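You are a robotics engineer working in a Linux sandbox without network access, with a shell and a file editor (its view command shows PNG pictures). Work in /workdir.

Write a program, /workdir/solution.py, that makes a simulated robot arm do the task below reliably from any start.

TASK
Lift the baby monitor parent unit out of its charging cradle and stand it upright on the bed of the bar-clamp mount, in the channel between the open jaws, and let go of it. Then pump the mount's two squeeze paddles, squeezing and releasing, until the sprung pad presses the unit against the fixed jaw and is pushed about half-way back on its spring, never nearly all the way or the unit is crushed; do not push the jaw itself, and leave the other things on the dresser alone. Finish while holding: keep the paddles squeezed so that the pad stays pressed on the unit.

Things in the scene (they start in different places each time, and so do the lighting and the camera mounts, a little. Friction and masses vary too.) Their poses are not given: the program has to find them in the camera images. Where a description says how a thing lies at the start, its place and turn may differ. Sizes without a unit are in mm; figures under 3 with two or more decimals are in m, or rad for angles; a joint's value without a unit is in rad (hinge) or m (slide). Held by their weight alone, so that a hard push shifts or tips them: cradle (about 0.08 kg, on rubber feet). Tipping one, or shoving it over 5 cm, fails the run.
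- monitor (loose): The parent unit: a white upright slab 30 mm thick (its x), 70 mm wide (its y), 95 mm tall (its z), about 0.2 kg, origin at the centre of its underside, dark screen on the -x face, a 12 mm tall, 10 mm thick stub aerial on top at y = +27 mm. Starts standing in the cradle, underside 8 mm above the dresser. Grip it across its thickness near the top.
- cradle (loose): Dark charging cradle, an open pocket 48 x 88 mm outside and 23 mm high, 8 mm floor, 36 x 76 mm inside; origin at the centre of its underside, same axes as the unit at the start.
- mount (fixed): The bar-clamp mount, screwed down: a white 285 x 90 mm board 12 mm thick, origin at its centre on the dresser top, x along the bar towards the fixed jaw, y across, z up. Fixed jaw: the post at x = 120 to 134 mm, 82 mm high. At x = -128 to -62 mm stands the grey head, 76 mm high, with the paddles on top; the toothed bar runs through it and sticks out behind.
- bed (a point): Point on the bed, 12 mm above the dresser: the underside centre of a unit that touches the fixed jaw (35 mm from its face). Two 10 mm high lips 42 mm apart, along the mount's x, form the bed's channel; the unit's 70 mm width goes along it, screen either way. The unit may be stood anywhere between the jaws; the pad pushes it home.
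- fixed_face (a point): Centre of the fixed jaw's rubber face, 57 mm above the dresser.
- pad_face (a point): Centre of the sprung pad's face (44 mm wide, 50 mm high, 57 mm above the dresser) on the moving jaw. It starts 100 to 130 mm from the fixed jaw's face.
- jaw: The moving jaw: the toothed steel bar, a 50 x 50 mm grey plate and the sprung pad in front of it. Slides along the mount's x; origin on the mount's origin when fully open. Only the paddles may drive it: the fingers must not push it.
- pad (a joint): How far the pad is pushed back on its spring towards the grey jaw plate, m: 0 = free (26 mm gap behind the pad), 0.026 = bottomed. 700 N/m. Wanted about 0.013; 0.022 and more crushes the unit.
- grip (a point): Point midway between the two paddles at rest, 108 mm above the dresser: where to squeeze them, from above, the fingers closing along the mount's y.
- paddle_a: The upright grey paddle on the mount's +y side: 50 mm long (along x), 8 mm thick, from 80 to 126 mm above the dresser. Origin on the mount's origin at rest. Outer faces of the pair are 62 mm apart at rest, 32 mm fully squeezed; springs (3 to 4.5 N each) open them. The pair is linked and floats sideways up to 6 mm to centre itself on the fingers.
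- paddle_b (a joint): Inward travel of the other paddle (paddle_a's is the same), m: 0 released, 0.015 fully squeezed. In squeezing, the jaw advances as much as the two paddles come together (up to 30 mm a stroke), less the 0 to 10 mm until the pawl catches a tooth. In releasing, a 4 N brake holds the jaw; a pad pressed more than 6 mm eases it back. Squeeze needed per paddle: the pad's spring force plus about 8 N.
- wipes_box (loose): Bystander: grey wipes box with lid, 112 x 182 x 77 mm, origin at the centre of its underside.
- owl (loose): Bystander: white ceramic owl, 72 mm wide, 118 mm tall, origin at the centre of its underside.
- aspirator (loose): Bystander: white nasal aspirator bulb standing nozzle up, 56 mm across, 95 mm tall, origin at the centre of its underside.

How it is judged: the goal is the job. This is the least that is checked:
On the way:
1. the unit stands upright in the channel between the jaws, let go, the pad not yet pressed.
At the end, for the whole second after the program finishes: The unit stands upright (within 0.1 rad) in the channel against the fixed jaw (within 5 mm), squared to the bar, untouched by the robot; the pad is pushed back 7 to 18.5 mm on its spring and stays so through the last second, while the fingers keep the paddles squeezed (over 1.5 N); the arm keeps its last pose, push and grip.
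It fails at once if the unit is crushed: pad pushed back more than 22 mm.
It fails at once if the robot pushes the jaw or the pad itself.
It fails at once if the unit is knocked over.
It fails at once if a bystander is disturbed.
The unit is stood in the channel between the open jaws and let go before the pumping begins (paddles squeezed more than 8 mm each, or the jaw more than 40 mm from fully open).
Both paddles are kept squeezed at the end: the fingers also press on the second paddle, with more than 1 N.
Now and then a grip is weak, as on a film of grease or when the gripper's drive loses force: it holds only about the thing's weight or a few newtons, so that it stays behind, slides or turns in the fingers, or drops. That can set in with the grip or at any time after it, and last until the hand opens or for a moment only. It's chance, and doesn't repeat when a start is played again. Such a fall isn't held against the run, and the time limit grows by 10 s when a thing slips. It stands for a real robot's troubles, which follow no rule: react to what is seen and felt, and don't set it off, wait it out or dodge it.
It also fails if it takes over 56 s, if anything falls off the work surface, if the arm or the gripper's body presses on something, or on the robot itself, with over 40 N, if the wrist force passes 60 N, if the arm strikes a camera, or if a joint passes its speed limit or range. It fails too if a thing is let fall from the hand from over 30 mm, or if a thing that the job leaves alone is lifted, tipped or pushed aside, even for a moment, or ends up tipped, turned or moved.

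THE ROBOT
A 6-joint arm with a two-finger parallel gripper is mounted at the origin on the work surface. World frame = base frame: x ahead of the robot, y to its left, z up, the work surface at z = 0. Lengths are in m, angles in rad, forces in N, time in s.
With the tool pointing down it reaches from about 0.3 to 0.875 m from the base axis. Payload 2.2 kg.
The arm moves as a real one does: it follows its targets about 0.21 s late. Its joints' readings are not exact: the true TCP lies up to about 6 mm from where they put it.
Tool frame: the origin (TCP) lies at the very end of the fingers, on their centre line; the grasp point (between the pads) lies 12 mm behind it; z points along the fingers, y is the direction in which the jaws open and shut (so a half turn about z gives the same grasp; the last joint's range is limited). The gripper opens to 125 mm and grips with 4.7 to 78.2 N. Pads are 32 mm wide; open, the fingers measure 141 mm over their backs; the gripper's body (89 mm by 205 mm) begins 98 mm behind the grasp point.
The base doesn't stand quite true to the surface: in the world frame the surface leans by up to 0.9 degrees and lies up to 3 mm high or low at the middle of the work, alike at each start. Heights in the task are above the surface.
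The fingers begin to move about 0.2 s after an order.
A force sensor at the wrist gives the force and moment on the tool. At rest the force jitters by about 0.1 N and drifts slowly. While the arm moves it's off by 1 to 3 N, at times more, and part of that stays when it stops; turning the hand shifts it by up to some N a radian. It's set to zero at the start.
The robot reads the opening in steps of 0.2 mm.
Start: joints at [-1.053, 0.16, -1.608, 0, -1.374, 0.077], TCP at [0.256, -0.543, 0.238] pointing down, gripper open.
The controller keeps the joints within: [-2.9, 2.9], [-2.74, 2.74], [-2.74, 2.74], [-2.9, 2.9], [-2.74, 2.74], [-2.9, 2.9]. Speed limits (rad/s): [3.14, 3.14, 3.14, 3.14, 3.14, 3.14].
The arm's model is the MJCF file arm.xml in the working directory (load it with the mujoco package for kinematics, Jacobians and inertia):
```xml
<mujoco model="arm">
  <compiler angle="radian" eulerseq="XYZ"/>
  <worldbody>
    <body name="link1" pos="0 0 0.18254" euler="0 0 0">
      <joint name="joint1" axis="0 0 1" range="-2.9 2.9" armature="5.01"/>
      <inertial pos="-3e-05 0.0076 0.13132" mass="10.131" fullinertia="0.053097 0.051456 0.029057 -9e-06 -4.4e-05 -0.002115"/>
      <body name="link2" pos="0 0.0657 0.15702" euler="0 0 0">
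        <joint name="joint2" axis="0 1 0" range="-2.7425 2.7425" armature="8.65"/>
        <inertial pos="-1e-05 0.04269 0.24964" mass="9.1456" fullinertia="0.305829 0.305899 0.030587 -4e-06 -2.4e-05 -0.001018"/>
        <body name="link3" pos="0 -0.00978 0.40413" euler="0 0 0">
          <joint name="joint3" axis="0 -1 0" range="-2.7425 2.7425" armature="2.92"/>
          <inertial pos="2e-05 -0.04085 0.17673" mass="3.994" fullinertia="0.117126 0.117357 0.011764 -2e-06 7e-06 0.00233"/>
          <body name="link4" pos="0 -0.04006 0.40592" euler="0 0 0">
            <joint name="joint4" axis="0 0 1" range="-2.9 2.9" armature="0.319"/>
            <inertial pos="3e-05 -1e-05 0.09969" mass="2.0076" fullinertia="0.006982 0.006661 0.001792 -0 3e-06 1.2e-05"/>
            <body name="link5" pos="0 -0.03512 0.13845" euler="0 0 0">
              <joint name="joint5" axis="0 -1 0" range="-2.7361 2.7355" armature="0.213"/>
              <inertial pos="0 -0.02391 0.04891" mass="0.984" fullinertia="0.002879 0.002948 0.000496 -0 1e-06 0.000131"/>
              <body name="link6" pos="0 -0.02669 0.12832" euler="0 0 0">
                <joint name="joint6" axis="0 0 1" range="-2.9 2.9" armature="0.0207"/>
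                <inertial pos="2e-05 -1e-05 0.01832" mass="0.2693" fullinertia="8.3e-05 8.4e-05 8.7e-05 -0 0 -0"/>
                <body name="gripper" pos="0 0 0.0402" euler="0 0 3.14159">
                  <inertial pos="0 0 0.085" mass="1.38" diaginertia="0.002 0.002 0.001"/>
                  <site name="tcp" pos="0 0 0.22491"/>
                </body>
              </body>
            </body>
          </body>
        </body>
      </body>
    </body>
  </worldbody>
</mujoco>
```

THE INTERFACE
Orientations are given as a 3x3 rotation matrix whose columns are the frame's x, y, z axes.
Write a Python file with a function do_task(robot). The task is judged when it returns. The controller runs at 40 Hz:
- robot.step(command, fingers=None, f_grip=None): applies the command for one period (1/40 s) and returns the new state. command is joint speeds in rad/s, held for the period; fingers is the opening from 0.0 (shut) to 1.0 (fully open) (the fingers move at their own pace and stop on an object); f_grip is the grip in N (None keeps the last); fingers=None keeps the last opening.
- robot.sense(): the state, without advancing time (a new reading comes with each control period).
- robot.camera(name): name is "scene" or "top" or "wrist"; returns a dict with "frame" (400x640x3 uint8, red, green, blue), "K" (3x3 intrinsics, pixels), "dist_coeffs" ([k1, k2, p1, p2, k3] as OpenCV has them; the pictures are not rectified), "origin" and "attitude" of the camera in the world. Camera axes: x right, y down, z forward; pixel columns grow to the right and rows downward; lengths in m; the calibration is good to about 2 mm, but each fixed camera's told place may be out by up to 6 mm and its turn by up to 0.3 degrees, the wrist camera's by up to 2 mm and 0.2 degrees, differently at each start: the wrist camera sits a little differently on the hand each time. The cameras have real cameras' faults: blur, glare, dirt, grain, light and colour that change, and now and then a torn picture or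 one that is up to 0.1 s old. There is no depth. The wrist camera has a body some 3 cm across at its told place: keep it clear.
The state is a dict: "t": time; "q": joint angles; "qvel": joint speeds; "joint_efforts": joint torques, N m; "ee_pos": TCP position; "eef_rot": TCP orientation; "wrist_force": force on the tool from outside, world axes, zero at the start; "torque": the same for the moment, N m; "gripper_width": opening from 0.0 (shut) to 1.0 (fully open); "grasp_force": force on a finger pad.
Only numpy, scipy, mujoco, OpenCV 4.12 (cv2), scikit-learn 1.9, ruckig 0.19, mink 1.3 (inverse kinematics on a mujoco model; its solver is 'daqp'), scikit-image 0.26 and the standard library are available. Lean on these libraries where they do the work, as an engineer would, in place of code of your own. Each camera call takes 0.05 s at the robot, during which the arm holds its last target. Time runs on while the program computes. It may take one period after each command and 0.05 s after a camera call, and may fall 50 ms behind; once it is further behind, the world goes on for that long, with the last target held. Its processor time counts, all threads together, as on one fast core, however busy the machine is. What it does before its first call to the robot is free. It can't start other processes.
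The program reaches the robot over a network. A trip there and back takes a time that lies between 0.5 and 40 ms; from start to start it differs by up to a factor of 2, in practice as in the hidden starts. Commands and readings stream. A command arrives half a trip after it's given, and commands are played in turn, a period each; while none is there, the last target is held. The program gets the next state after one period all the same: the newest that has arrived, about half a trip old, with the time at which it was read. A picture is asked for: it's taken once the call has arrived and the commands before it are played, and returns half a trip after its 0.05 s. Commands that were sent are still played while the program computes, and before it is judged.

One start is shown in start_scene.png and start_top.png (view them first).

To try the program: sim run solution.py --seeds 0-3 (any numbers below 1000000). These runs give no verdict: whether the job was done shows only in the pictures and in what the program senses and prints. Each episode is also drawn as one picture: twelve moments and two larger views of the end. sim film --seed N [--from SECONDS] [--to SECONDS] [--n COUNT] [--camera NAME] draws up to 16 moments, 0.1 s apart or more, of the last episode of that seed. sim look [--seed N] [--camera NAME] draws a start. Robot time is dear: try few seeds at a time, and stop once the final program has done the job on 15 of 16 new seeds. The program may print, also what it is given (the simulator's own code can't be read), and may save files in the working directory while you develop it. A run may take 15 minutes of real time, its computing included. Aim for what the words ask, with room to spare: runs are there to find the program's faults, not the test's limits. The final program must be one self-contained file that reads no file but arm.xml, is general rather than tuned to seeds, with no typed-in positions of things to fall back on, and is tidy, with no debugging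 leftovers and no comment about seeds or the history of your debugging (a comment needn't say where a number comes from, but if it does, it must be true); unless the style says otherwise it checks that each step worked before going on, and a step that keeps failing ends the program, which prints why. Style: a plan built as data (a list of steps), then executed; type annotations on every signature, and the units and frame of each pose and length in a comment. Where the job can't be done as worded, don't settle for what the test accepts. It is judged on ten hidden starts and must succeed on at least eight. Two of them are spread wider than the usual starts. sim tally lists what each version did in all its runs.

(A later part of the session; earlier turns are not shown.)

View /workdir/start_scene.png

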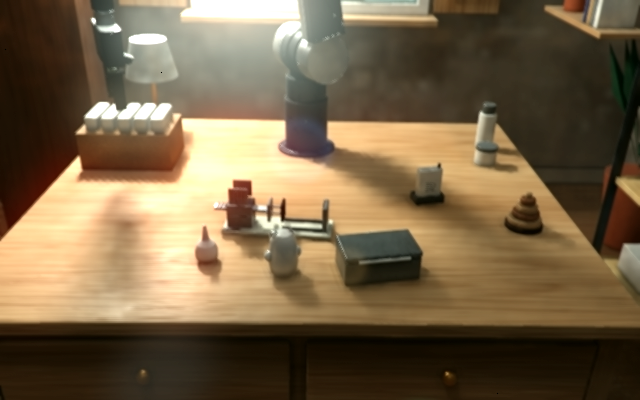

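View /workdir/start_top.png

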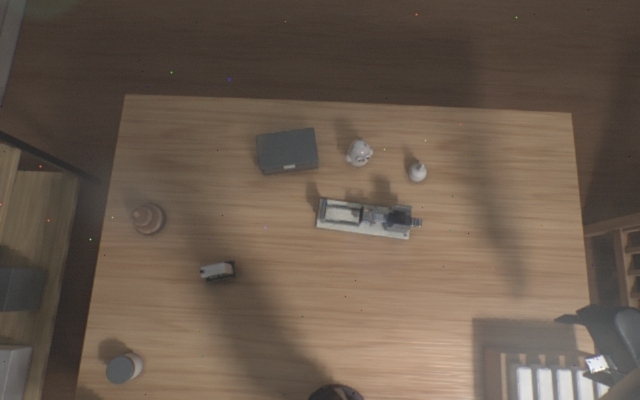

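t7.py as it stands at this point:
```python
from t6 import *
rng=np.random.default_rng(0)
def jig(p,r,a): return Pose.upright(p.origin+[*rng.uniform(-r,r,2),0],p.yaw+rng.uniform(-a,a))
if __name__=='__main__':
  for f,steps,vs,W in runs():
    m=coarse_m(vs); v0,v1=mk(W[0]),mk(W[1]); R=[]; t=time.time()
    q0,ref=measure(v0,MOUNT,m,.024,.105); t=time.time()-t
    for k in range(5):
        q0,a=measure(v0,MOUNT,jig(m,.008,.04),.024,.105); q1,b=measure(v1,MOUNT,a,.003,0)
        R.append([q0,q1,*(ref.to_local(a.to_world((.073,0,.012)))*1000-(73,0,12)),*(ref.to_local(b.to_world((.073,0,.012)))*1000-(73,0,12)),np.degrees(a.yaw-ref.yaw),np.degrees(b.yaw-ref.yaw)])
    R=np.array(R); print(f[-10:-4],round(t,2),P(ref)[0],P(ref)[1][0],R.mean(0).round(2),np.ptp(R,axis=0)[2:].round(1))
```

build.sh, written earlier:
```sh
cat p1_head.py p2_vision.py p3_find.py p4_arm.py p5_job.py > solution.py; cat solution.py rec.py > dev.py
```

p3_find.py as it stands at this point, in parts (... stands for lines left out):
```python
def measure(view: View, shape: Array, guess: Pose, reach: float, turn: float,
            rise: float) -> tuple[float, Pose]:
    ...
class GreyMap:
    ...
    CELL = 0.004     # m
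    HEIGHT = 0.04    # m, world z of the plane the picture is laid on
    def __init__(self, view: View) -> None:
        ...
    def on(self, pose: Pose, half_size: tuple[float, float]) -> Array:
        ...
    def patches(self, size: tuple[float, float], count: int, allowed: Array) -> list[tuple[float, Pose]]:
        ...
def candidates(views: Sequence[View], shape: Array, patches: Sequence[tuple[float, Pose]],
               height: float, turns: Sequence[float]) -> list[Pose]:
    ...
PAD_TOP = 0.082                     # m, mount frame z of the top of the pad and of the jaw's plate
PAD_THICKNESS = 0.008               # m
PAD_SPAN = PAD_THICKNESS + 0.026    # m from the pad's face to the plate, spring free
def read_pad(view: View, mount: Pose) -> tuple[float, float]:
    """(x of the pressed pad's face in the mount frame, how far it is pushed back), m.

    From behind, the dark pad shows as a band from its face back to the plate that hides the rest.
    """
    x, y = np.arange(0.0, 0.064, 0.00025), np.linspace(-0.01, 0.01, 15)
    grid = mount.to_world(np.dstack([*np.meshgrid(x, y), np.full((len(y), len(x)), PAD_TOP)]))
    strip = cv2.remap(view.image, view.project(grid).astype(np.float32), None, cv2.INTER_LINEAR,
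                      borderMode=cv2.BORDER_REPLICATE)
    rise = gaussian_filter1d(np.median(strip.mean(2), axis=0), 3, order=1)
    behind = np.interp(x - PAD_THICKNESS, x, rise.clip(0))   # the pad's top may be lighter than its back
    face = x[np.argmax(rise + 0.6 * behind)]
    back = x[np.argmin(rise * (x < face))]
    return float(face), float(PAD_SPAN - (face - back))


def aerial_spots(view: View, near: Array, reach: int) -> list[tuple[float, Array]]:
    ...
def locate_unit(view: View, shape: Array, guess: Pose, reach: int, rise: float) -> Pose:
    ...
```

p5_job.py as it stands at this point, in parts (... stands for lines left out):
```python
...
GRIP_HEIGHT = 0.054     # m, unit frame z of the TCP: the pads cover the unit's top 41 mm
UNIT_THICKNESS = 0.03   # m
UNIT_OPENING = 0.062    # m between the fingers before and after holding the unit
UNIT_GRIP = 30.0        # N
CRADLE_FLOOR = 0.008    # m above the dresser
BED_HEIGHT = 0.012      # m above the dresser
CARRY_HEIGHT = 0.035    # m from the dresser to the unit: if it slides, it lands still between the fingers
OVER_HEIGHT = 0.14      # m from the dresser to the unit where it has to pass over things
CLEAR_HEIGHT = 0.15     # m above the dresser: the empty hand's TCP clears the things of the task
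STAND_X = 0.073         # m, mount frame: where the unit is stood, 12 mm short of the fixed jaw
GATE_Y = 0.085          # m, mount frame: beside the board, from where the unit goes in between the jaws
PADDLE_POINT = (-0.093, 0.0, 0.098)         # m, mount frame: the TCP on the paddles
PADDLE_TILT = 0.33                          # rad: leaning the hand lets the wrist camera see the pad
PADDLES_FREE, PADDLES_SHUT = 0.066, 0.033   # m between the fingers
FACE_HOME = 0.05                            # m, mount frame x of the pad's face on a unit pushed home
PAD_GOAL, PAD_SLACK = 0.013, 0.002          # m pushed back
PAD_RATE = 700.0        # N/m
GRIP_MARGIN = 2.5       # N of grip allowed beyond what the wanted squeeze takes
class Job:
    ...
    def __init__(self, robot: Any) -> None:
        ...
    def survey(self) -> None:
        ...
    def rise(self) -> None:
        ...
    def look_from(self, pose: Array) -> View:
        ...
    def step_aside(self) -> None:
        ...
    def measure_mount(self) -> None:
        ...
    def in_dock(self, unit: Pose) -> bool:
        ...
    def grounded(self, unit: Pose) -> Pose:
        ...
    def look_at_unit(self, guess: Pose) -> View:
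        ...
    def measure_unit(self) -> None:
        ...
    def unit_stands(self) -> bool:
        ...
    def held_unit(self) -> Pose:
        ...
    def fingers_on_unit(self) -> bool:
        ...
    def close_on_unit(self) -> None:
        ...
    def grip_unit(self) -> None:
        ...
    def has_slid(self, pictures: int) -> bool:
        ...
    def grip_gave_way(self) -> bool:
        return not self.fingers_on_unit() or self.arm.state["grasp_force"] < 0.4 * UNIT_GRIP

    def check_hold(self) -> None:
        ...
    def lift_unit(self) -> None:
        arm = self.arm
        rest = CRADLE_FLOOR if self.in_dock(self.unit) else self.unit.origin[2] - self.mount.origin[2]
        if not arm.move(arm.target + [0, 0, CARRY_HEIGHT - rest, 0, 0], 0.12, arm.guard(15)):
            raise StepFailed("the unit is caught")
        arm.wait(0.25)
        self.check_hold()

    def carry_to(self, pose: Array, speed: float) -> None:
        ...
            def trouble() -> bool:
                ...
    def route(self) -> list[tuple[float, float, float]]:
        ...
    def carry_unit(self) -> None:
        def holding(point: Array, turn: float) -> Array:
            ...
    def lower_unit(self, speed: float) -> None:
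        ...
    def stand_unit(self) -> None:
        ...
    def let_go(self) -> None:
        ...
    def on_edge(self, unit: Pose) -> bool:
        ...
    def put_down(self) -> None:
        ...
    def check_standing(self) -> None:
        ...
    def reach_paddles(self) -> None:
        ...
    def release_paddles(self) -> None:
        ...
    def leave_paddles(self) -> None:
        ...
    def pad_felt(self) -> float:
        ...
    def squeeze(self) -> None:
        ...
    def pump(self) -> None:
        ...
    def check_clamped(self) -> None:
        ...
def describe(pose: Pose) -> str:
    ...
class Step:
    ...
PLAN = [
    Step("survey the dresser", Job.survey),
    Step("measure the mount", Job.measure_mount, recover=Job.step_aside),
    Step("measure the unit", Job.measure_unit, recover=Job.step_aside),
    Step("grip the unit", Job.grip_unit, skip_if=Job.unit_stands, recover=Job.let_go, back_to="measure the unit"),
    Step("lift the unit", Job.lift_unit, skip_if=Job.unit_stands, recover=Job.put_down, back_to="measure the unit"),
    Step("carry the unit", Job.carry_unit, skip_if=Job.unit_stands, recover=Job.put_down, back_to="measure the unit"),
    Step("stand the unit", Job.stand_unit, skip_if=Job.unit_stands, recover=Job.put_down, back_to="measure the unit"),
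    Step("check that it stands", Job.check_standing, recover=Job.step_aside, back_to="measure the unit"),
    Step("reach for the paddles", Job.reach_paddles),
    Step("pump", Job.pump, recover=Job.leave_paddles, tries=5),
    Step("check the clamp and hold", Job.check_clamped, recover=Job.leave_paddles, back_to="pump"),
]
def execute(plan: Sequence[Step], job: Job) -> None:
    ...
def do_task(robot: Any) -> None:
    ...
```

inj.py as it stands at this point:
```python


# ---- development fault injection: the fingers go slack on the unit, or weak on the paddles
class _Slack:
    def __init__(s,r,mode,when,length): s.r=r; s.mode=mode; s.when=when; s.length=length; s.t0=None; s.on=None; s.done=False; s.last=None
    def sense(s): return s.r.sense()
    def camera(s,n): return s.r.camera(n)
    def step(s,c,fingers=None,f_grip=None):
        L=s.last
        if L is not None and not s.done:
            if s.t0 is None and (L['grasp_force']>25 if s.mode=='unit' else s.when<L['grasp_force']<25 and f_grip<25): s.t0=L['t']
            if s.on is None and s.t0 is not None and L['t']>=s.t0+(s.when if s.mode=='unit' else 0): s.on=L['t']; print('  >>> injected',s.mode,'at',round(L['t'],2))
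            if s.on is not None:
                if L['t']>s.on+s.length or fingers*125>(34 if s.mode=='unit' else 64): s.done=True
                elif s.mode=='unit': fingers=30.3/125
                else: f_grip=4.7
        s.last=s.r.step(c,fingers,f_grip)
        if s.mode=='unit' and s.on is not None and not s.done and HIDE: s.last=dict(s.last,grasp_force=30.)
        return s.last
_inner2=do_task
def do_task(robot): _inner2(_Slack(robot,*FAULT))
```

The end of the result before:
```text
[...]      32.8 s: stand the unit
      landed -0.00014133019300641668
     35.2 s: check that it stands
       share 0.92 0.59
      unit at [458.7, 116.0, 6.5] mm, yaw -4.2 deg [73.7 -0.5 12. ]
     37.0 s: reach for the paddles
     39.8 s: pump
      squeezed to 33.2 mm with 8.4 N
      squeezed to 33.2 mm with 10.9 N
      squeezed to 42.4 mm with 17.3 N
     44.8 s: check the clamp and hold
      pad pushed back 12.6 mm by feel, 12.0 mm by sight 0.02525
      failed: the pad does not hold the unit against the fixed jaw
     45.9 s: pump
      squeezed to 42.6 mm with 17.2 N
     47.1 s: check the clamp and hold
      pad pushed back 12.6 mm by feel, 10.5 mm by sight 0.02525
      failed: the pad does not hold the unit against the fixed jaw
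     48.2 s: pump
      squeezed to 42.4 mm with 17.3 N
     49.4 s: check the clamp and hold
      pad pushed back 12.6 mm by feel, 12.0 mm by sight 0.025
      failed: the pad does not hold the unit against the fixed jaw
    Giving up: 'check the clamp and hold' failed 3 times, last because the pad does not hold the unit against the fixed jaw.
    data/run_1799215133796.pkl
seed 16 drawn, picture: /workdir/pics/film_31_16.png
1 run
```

```bash
cd /workdir; python - <<'E'
s=open('p3_find.py').read()
i=s.index("    behind = np.interp"); j=s.index("    return float(face)")
s=s[:i]+'''    back = x[np.argmin(rise * (x < 0.045))]
    rise = rise.clip(0) * (x > back)
    # The pad's top may be lighter than its back: that edge counts for the face that lies just ahead of it.
    face = x[np.argmax(rise + 0.6 * np.interp(x - PAD_THICKNESS, x, rise))]
'''+s[j:]
s=s.replace("np.arange(0.0, 0.064, 0.00025)","np.arange(0.01, 0.064, 0.00025)")
open('p3_find.py','w').write(s)
E
sh build.sh; cat > t12.py <<'E'
from t7 import *
for f,steps,vs,W in list(runs()):
    m=coarse_m(vs); q,m=measure(mk(W[0]),MOUNT,m,.024,.105,.015); m=Pose.upright(m.origin-[0,0,.001],m.yaw)
    print(f[-10:-4],[(np.round(np.array(read_pad(mk(w),m))*1000,1).tolist(),round((w[0][2]['grasp_force']-8.4)/.7,1)) for w in W if 12<w[0][2]['grasp_force']<22 and w[0][2]['t']>22])
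E
python t12.py; python show.py data/run_1799215133796.pkl 10 34
```

View /workdir/m.png

View /workdir/m2.png

```text
911479 [([37.0, 7.7], 10.6), ([51.3, 5.5], 10.5), ([51.5, 15.7], 12.1), ([51.5, 15.7], 16.7), ([51.3, 17.0], 6.6), ([51.3, 18.5], 13.4)]
304628 [([52.5, 8.2], 7.2), ([52.5, 12.5], 11.6), ([52.5, 12.5], 11.6)]
305117 []
415812 [([52.0, 12.0], 12.5)]
417029 [([52.8, 13.5], 12.6)]
420350 [([53.5, 13.2], 12.8)]
422696 [([51.3, 12.7], 12.6), ([51.3, 13.7], 12.9), ([51.3, 13.5], 12.6)]
672586 [([53.0, 13.5], 12.8)]
677151 [([52.0, 12.2], 12.3)]
678927 [([52.0, 12.5], 12.4)]
681380 [([52.5, 12.7], 12.9)]
712985 [([52.8, 13.5], 12.9), ([52.5, 14.0], 12.9), ([52.5, 14.0], 12.9)]
714533 [([51.5, 12.2], 12.4)]
715258 [([52.5, 12.5], 12.3)]
715505 [([52.3, 13.0], 12.7)]
074154 [([52.5, 13.5], 12.5), ([52.5, 13.5], 12.6), ([52.5, 13.5], 12.6)]
133796 [([43.3, 17.7], 11.6), ([52.8, 13.2], 12.7), ([52.8, 13.2], 12.6), ([52.8, 13.2], 12.7)]
```

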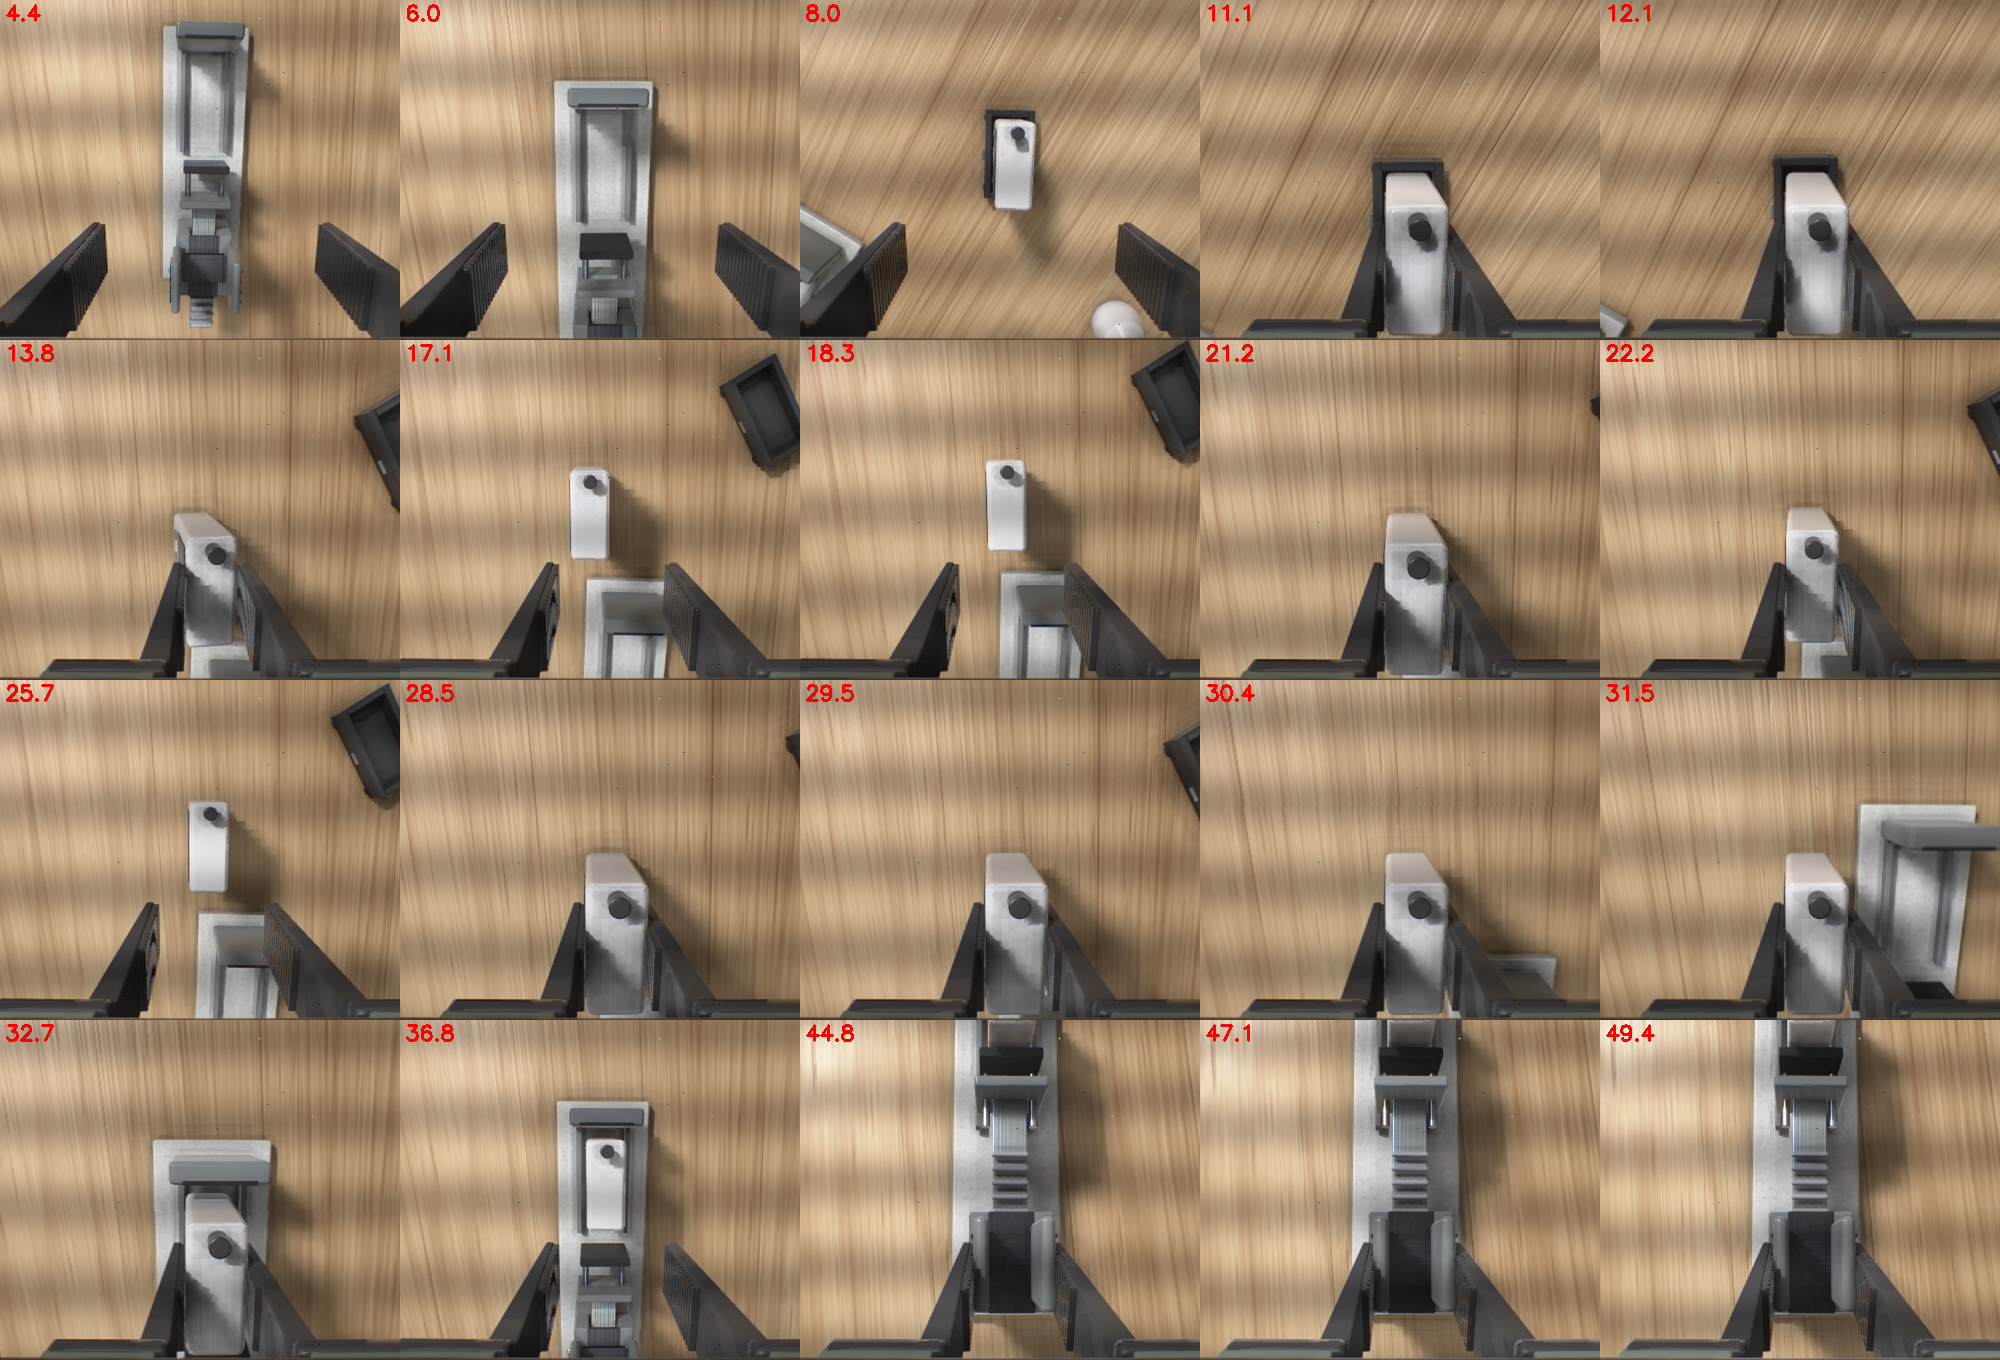

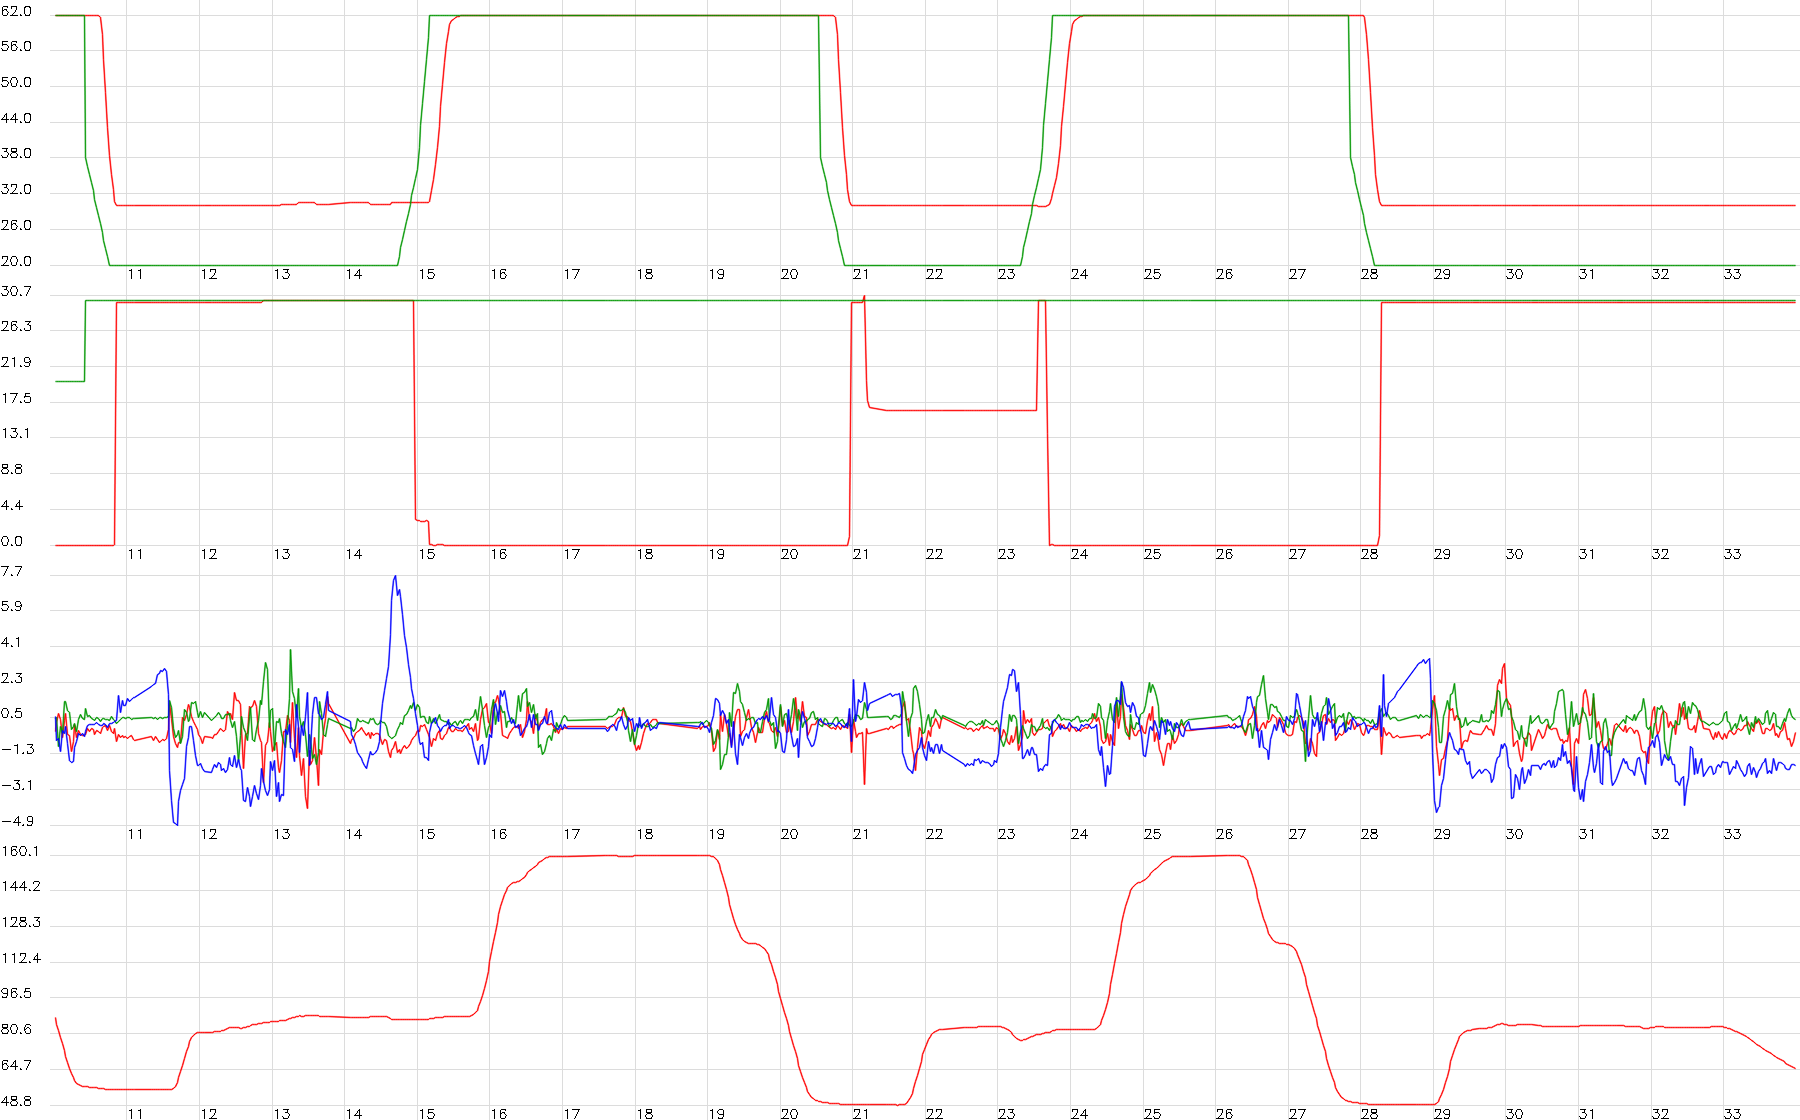

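```bash
cd /workdir; python - <<'E'
s=open('p5_job.py').read()
s=s.replace("< 0.4 * UNIT_GRIP","< 0.75 * UNIT_GRIP")
s=s.replace("CARRY_HEIGHT - rest, 0, 0], 0.12, arm.guard(15)):\n            raise StepFailed(\"the unit is caught\")\n","CARRY_HEIGHT - rest, 0, 0], 0.12, lambda: caught() or self.grip_gave_way()):\n            raise StepFailed(\"the unit is caught\" if caught() else \"the grip has given way\")\n").replace("        rest = CRADLE_FLOOR if","        caught = arm.guard(15)\n        rest = CRADLE_FLOOR if")
open('p5_job.py','w').write(s)
s=open('inj.py').read()
s=s.replace("(L['grasp_force']>25 if s.mode=='unit'","(_ARM[0] if s.mode=='unit'")
s=s.replace("_inner2=do_task","""_ARM=[False]; _ct=Job.carry_to
def _ct2(self,pose,speed):
    if speed==LEG: _ARM[0]=True
    return _ct(self,pose,speed)
Job.carry_to=_ct2
_inner2=do_task""")
open('inj.py','w').write(s)
E
sh build.sh
cat > mk.sh <<'E'
(cat dev.py inj.py; echo "FAULT=$2; HIDE=True; LEG=$3") > $1
E
sh mk.sh f1.py "('unit',0.35,99)" 0.12; sh mk.sh f2.py "('unit',0.6,99)" 0.12; sh mk.sh f3.py "('unit',0.25,99)" 0.2; sh mk.sh f4.py "('paddle',13,0.3)" 0
(sim run f1.py --seeds 17; sim run f2.py --seeds 18; sim run f3.py --seeds 19; sim run f4.py --seeds 20) | grep -v -E "share|s: (survey|measure the m)|mount at|1 run" | cut -c1-150
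```

```text
seed 17: ran (44.68 s, 2.54 s of it while the program computed)
  printed:
      6.2 s: measure the unit
      unit at [611.6, 305.7, 3.3] mm, yaw -38.5 deg [368.2  16.6   8.5]
      8.3 s: grip the unit
     11.4 s: lift the unit
       watch 12.22 [(0.73, array([0., 0.]))]
     12.2 s: carry the unit
      route [[0.2, 0.085, 0.035], [0.073, 0.085, 0.035], [0.073, 0.0, 0.035]]
       watch 13.31 [(0.91, array([0., 1.]))]
      false alarm
       watch 14.44 [(0.83, array([1., 1.]))]
       watch 15.63 [(0.82, array([1., 1.]))]
      >>> injected unit at 15.93
       watch 16.73 [(0.62, array([ 1., -4.]))]
       watch 16.92 [(0.65, array([ 1., -4.]))]
      failed: the unit has slid in the fingers
      regrip
     23.6 s: measure the unit
      unit at [524.2, 13.3, -5.1] mm, yaw -3.7 deg [70.9 86.1  0. ]
     25.4 s: grip the unit
     28.3 s: lift the unit
       watch 29.16 [(0.85, array([0., 0.]))]
     29.2 s: carry the unit
      route [[0.073, 0.085, 0.035], [0.073, 0.0, 0.035]]
       watch 29.60 [(0.89, array([0., 0.]))]
       watch 30.79 [(0.83, array([ 0., -0.]))]
     30.8 s: stand the unit
      landed -0.000527525434597052
     33.2 s: check that it stands
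      unit at [610.7, 9.6, 6.9] mm, yaw -4.0 deg [72.6 -0.5 12. ]
     35.0 s: reach for the paddles
     37.8 s: pump
      squeezed to 33.2 mm with 8.4 N
      squeezed to 33.2 mm with 8.9 N
      squeezed to 33.4 mm with 17.1 N
     43.1 s: check the clamp and hold
      pad pushed back 12.3 mm by feel, 12.2 mm by sight 0.05125000000000004
     43.3 s: done
    data/run_1799215225881.pkl
seed 17 drawn, picture: /workdir/pics/film_32_17.png
seed 18: ran (34.64 s, 2.96 s of it while the program computed)
  printed:
      6.1 s: measure the unit
      unit at [608.1, 259.7, -1.3] mm, yaw -6.3 deg [287.3 -72.3   3.4]
      8.0 s: grip the unit
     11.1 s: lift the unit
      failed: the grip has given way
     13.0 s: measure the unit
      unit at [609.4, 259.8, -0.9] mm, yaw -7.2 deg [287.7 -73.5   3.7]
     14.9 s: grip the unit
     17.9 s: lift the unit
       watch 18.76 [(0.71, array([0., 0.]))]
     18.8 s: carry the unit
      route [[0.2, 0.085, 0.035], [0.073, 0.085, 0.035], [0.073, 0.0, 0.035]]
       watch 20.18 [(0.7, array([0., 0.]))]
       watch 21.34 [(0.71, array([ 0., -0.]))]
      >>> injected unit at 21.89
       watch 22.51 [(0.8, array([ -3., -16.]))]
       watch 22.70 [(0.81, array([ -3., -18.]))]
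      failed: the unit has slid in the fingers
     24.2 s: measure the unit
      unit at [493.0, 65.0, 7.4] mm, yaw -12.3 deg [72.9 -0.3 12. ]
     25.9 s: check that it stands
      unit at [493.1, 65.3, 7.4] mm, yaw -12.3 deg [73.2 -0.3 12. ]
     27.0 s: reach for the paddles
     29.8 s: pump
      squeezed to 33.2 mm with 8.8 N
      squeezed to 33.4 mm with 17.1 N
     33.1 s: check the clamp and hold
      pad pushed back 11.7 mm by feel, 11.7 mm by sight 0.05250000000000004
     33.3 s: done
    data/run_1799215265571.pkl
seed 18 drawn, picture: /workdir/pics/film_33_18.png
seed 19: ran (42.69 s, 2.52 s of it while the program computed)
  printed:
      6.1 s: measure the unit
      unit at [438.3, 203.9, 2.3] mm, yaw 30.6 deg [149.1 122.3   7.9]
      8.1 s: grip the unit
     11.2 s: lift the unit
       watch 12.02 [(0.77, array([0., 0.]))]
     12.0 s: carry the unit
      route [[0.073, 0.085, 0.035], [0.073, 0.0, 0.035]]
      >>> injected unit at 12.22
       watch 13.04 [(0.85, array([ -1., -16.]))]
       watch 13.25 [(0.85, array([-1., -8.]))]
      failed: the unit has slid in the fingers
      regrip
     21.9 s: measure the unit
      unit at [459.3, 115.1, -5.6] mm, yaw 2.7 deg [66.9 82.7  0. ]
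     23.8 s: grip the unit
     26.7 s: lift the unit
       watch 27.59 [(0.92, array([ 0., -0.]))]
     27.6 s: carry the unit
      route [[0.073, 0.0, 0.035]]
       watch 28.76 [(0.87, array([0., 1.]))]
     28.8 s: stand the unit
      landed -0.0004613664755075287
     31.2 s: check that it stands
      unit at [542.2, 103.3, 6.4] mm, yaw -12.9 deg [73.3 -0.8 12. ]
     33.0 s: reach for the paddles
     35.8 s: pump
      squeezed to 33.2 mm with 8.4 N
      squeezed to 33.2 mm with 8.8 N
      squeezed to 33.4 mm with 17.1 N
     41.1 s: check the clamp and hold
      pad pushed back 12.3 mm by feel, 12.2 mm by sight 0.05200000000000004
     41.3 s: done
    data/run_1799215303783.pkl
seed 19 drawn, picture: /workdir/pics/film_34_19.png
seed 20: ran (30.27 s, 2.26 s of it while the program computed)
  printed:
      6.2 s: measure the unit
      unit at [427.9, 256.4, 1.2] mm, yaw -0.7 deg [276.3 119.7   7.2]
      8.1 s: grip the unit
     11.2 s: lift the unit
       watch 12.02 [(0.92, array([0., 0.]))]
     12.0 s: carry the unit
      route [[0.073, 0.085, 0.035], [0.073, 0.0, 0.035]]
       watch 13.58 [(0.88, array([0., 1.]))]
       watch 14.78 [(0.89, array([0., 0.]))]
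     14.8 s: stand the unit
      landed -0.002304461655569301
     17.2 s: check that it stands
      unit at [551.2, 55.7, 6.0] mm, yaw 1.0 deg [73.6 -0.1 12. ]
     19.1 s: reach for the paddles
     21.8 s: pump
      squeezed to 33.2 mm with 8.4 N
      squeezed to 33.2 mm with 9.0 N
      >>> injected paddle at 26.64
      failed: the paddles pushed the fingers open
     27.5 s: pump
      squeezed to 42.4 mm with 17.3 N
     28.7 s: check the clamp and hold
      pad pushed back 12.7 mm by feel, 13.7 mm by sight 0.05175000000000004
     29.0 s: done
    data/run_1799215330914.pkl
seed 20 drawn, picture: /workdir/pics/film_35_20.png
```

```bash
cd /workdir; sim film --seed 19 --from 12 --to 22 --n 16 --camera wrist;  sim film --seed 17 --from 15.8 --to 23.6 --n 16 --camera scene; python show.py data/run_1799215265571.pkl 10 27; cp m2.png m3.png; python show.py data/run_1799215330914.pkl 21 30
```

```text
picture: /workdir/pics/part_0_19.png
picture: /workdir/pics/part_1_17.png
```

View /workdir/pics/part_0_19.png

View /workdir/pics/part_1_17.png

View /workdir/m3.png

View /workdir/m2.png

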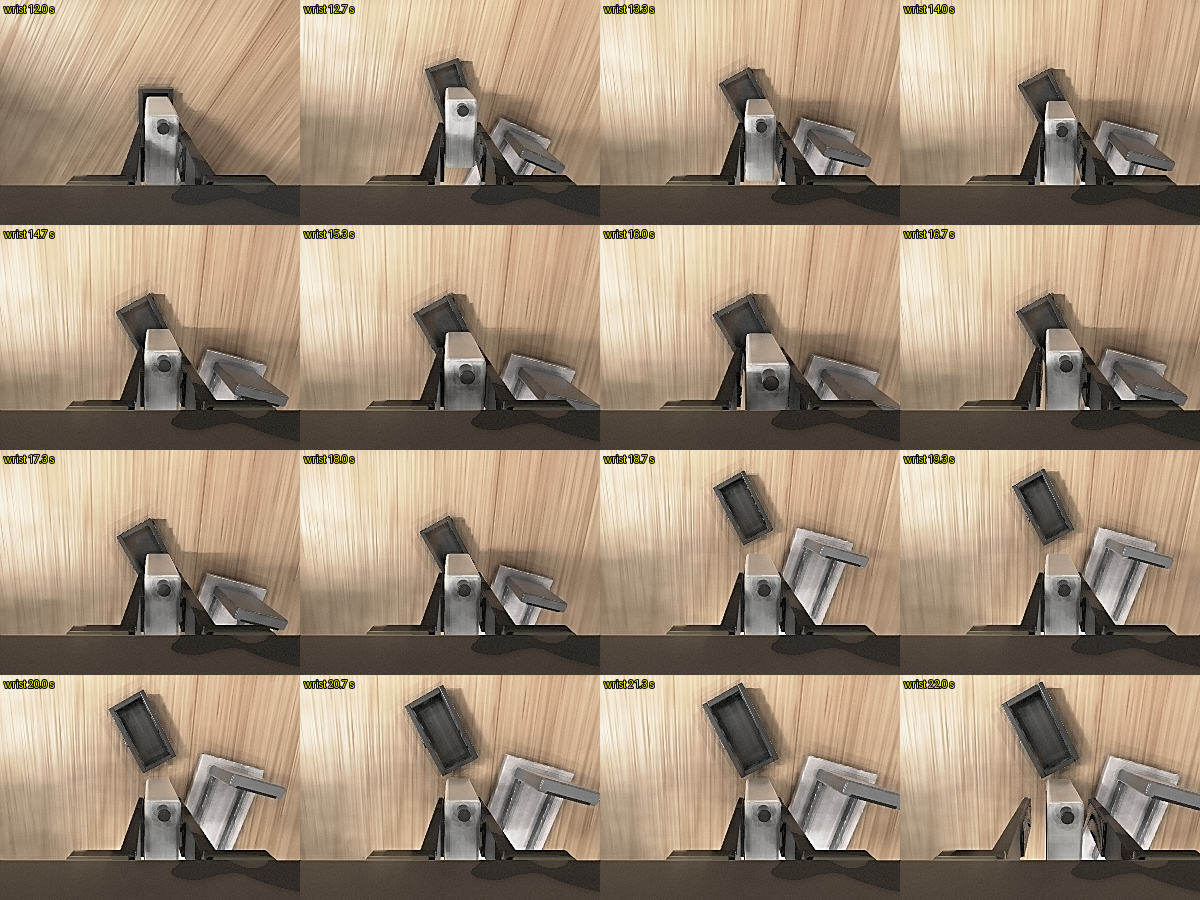

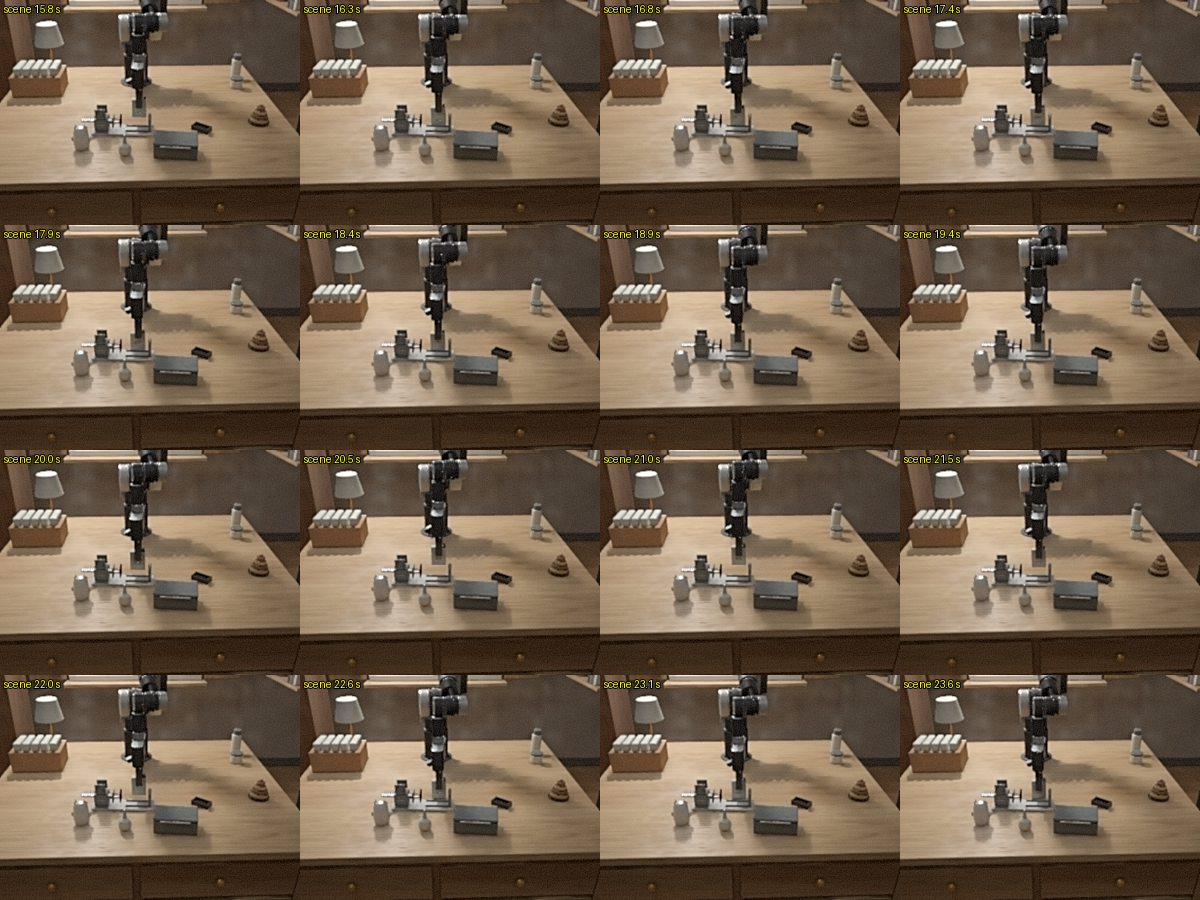

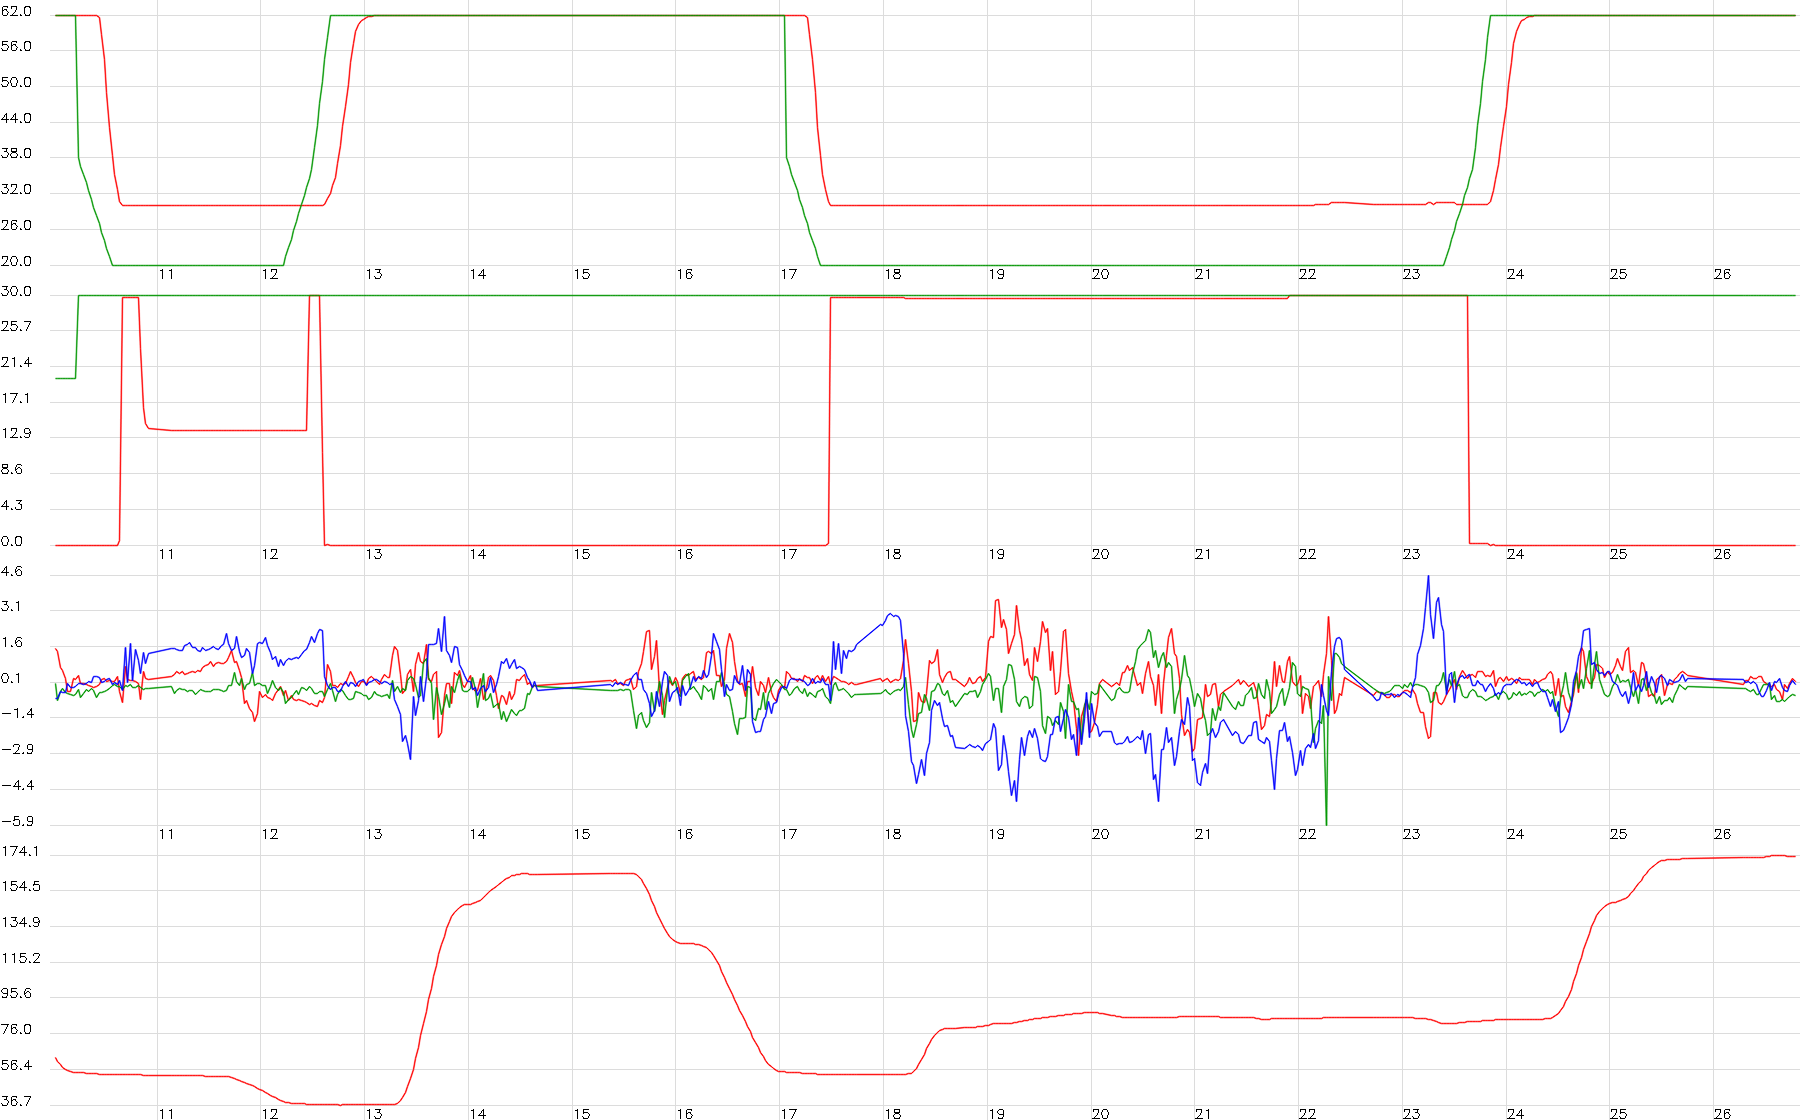

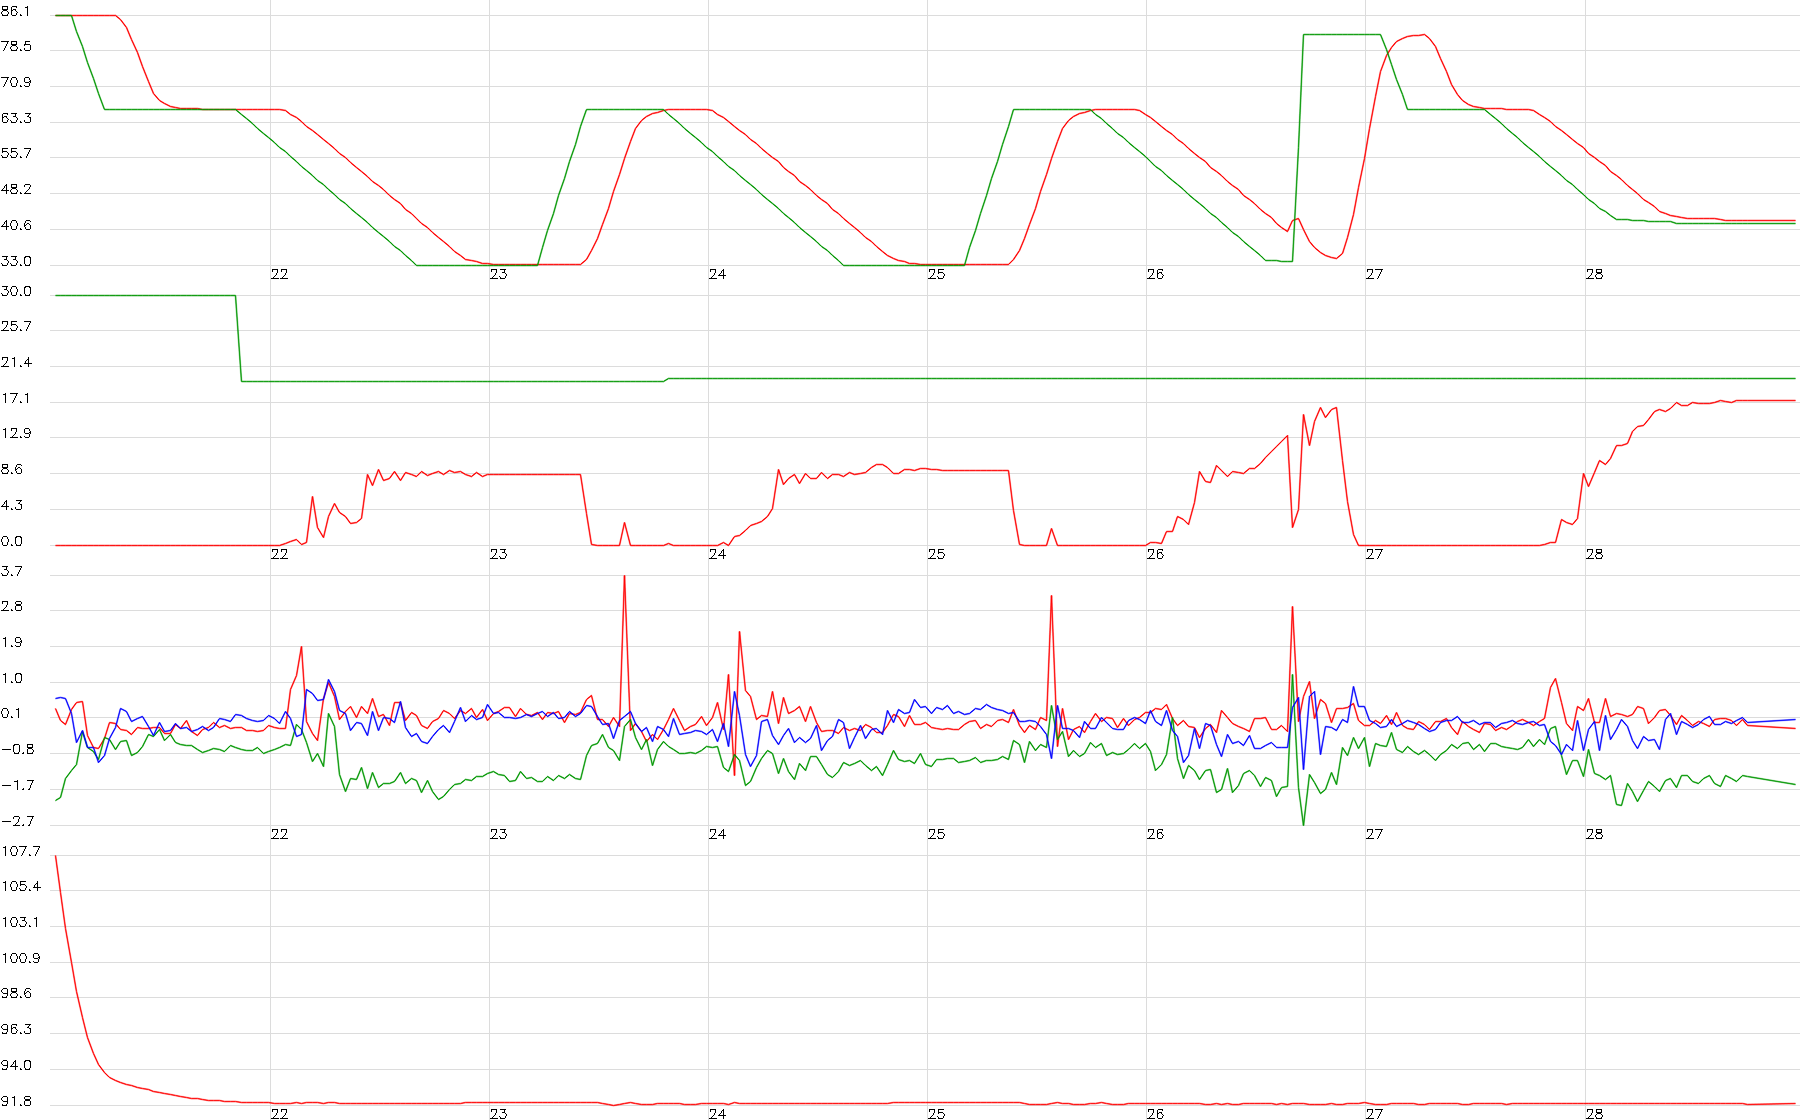

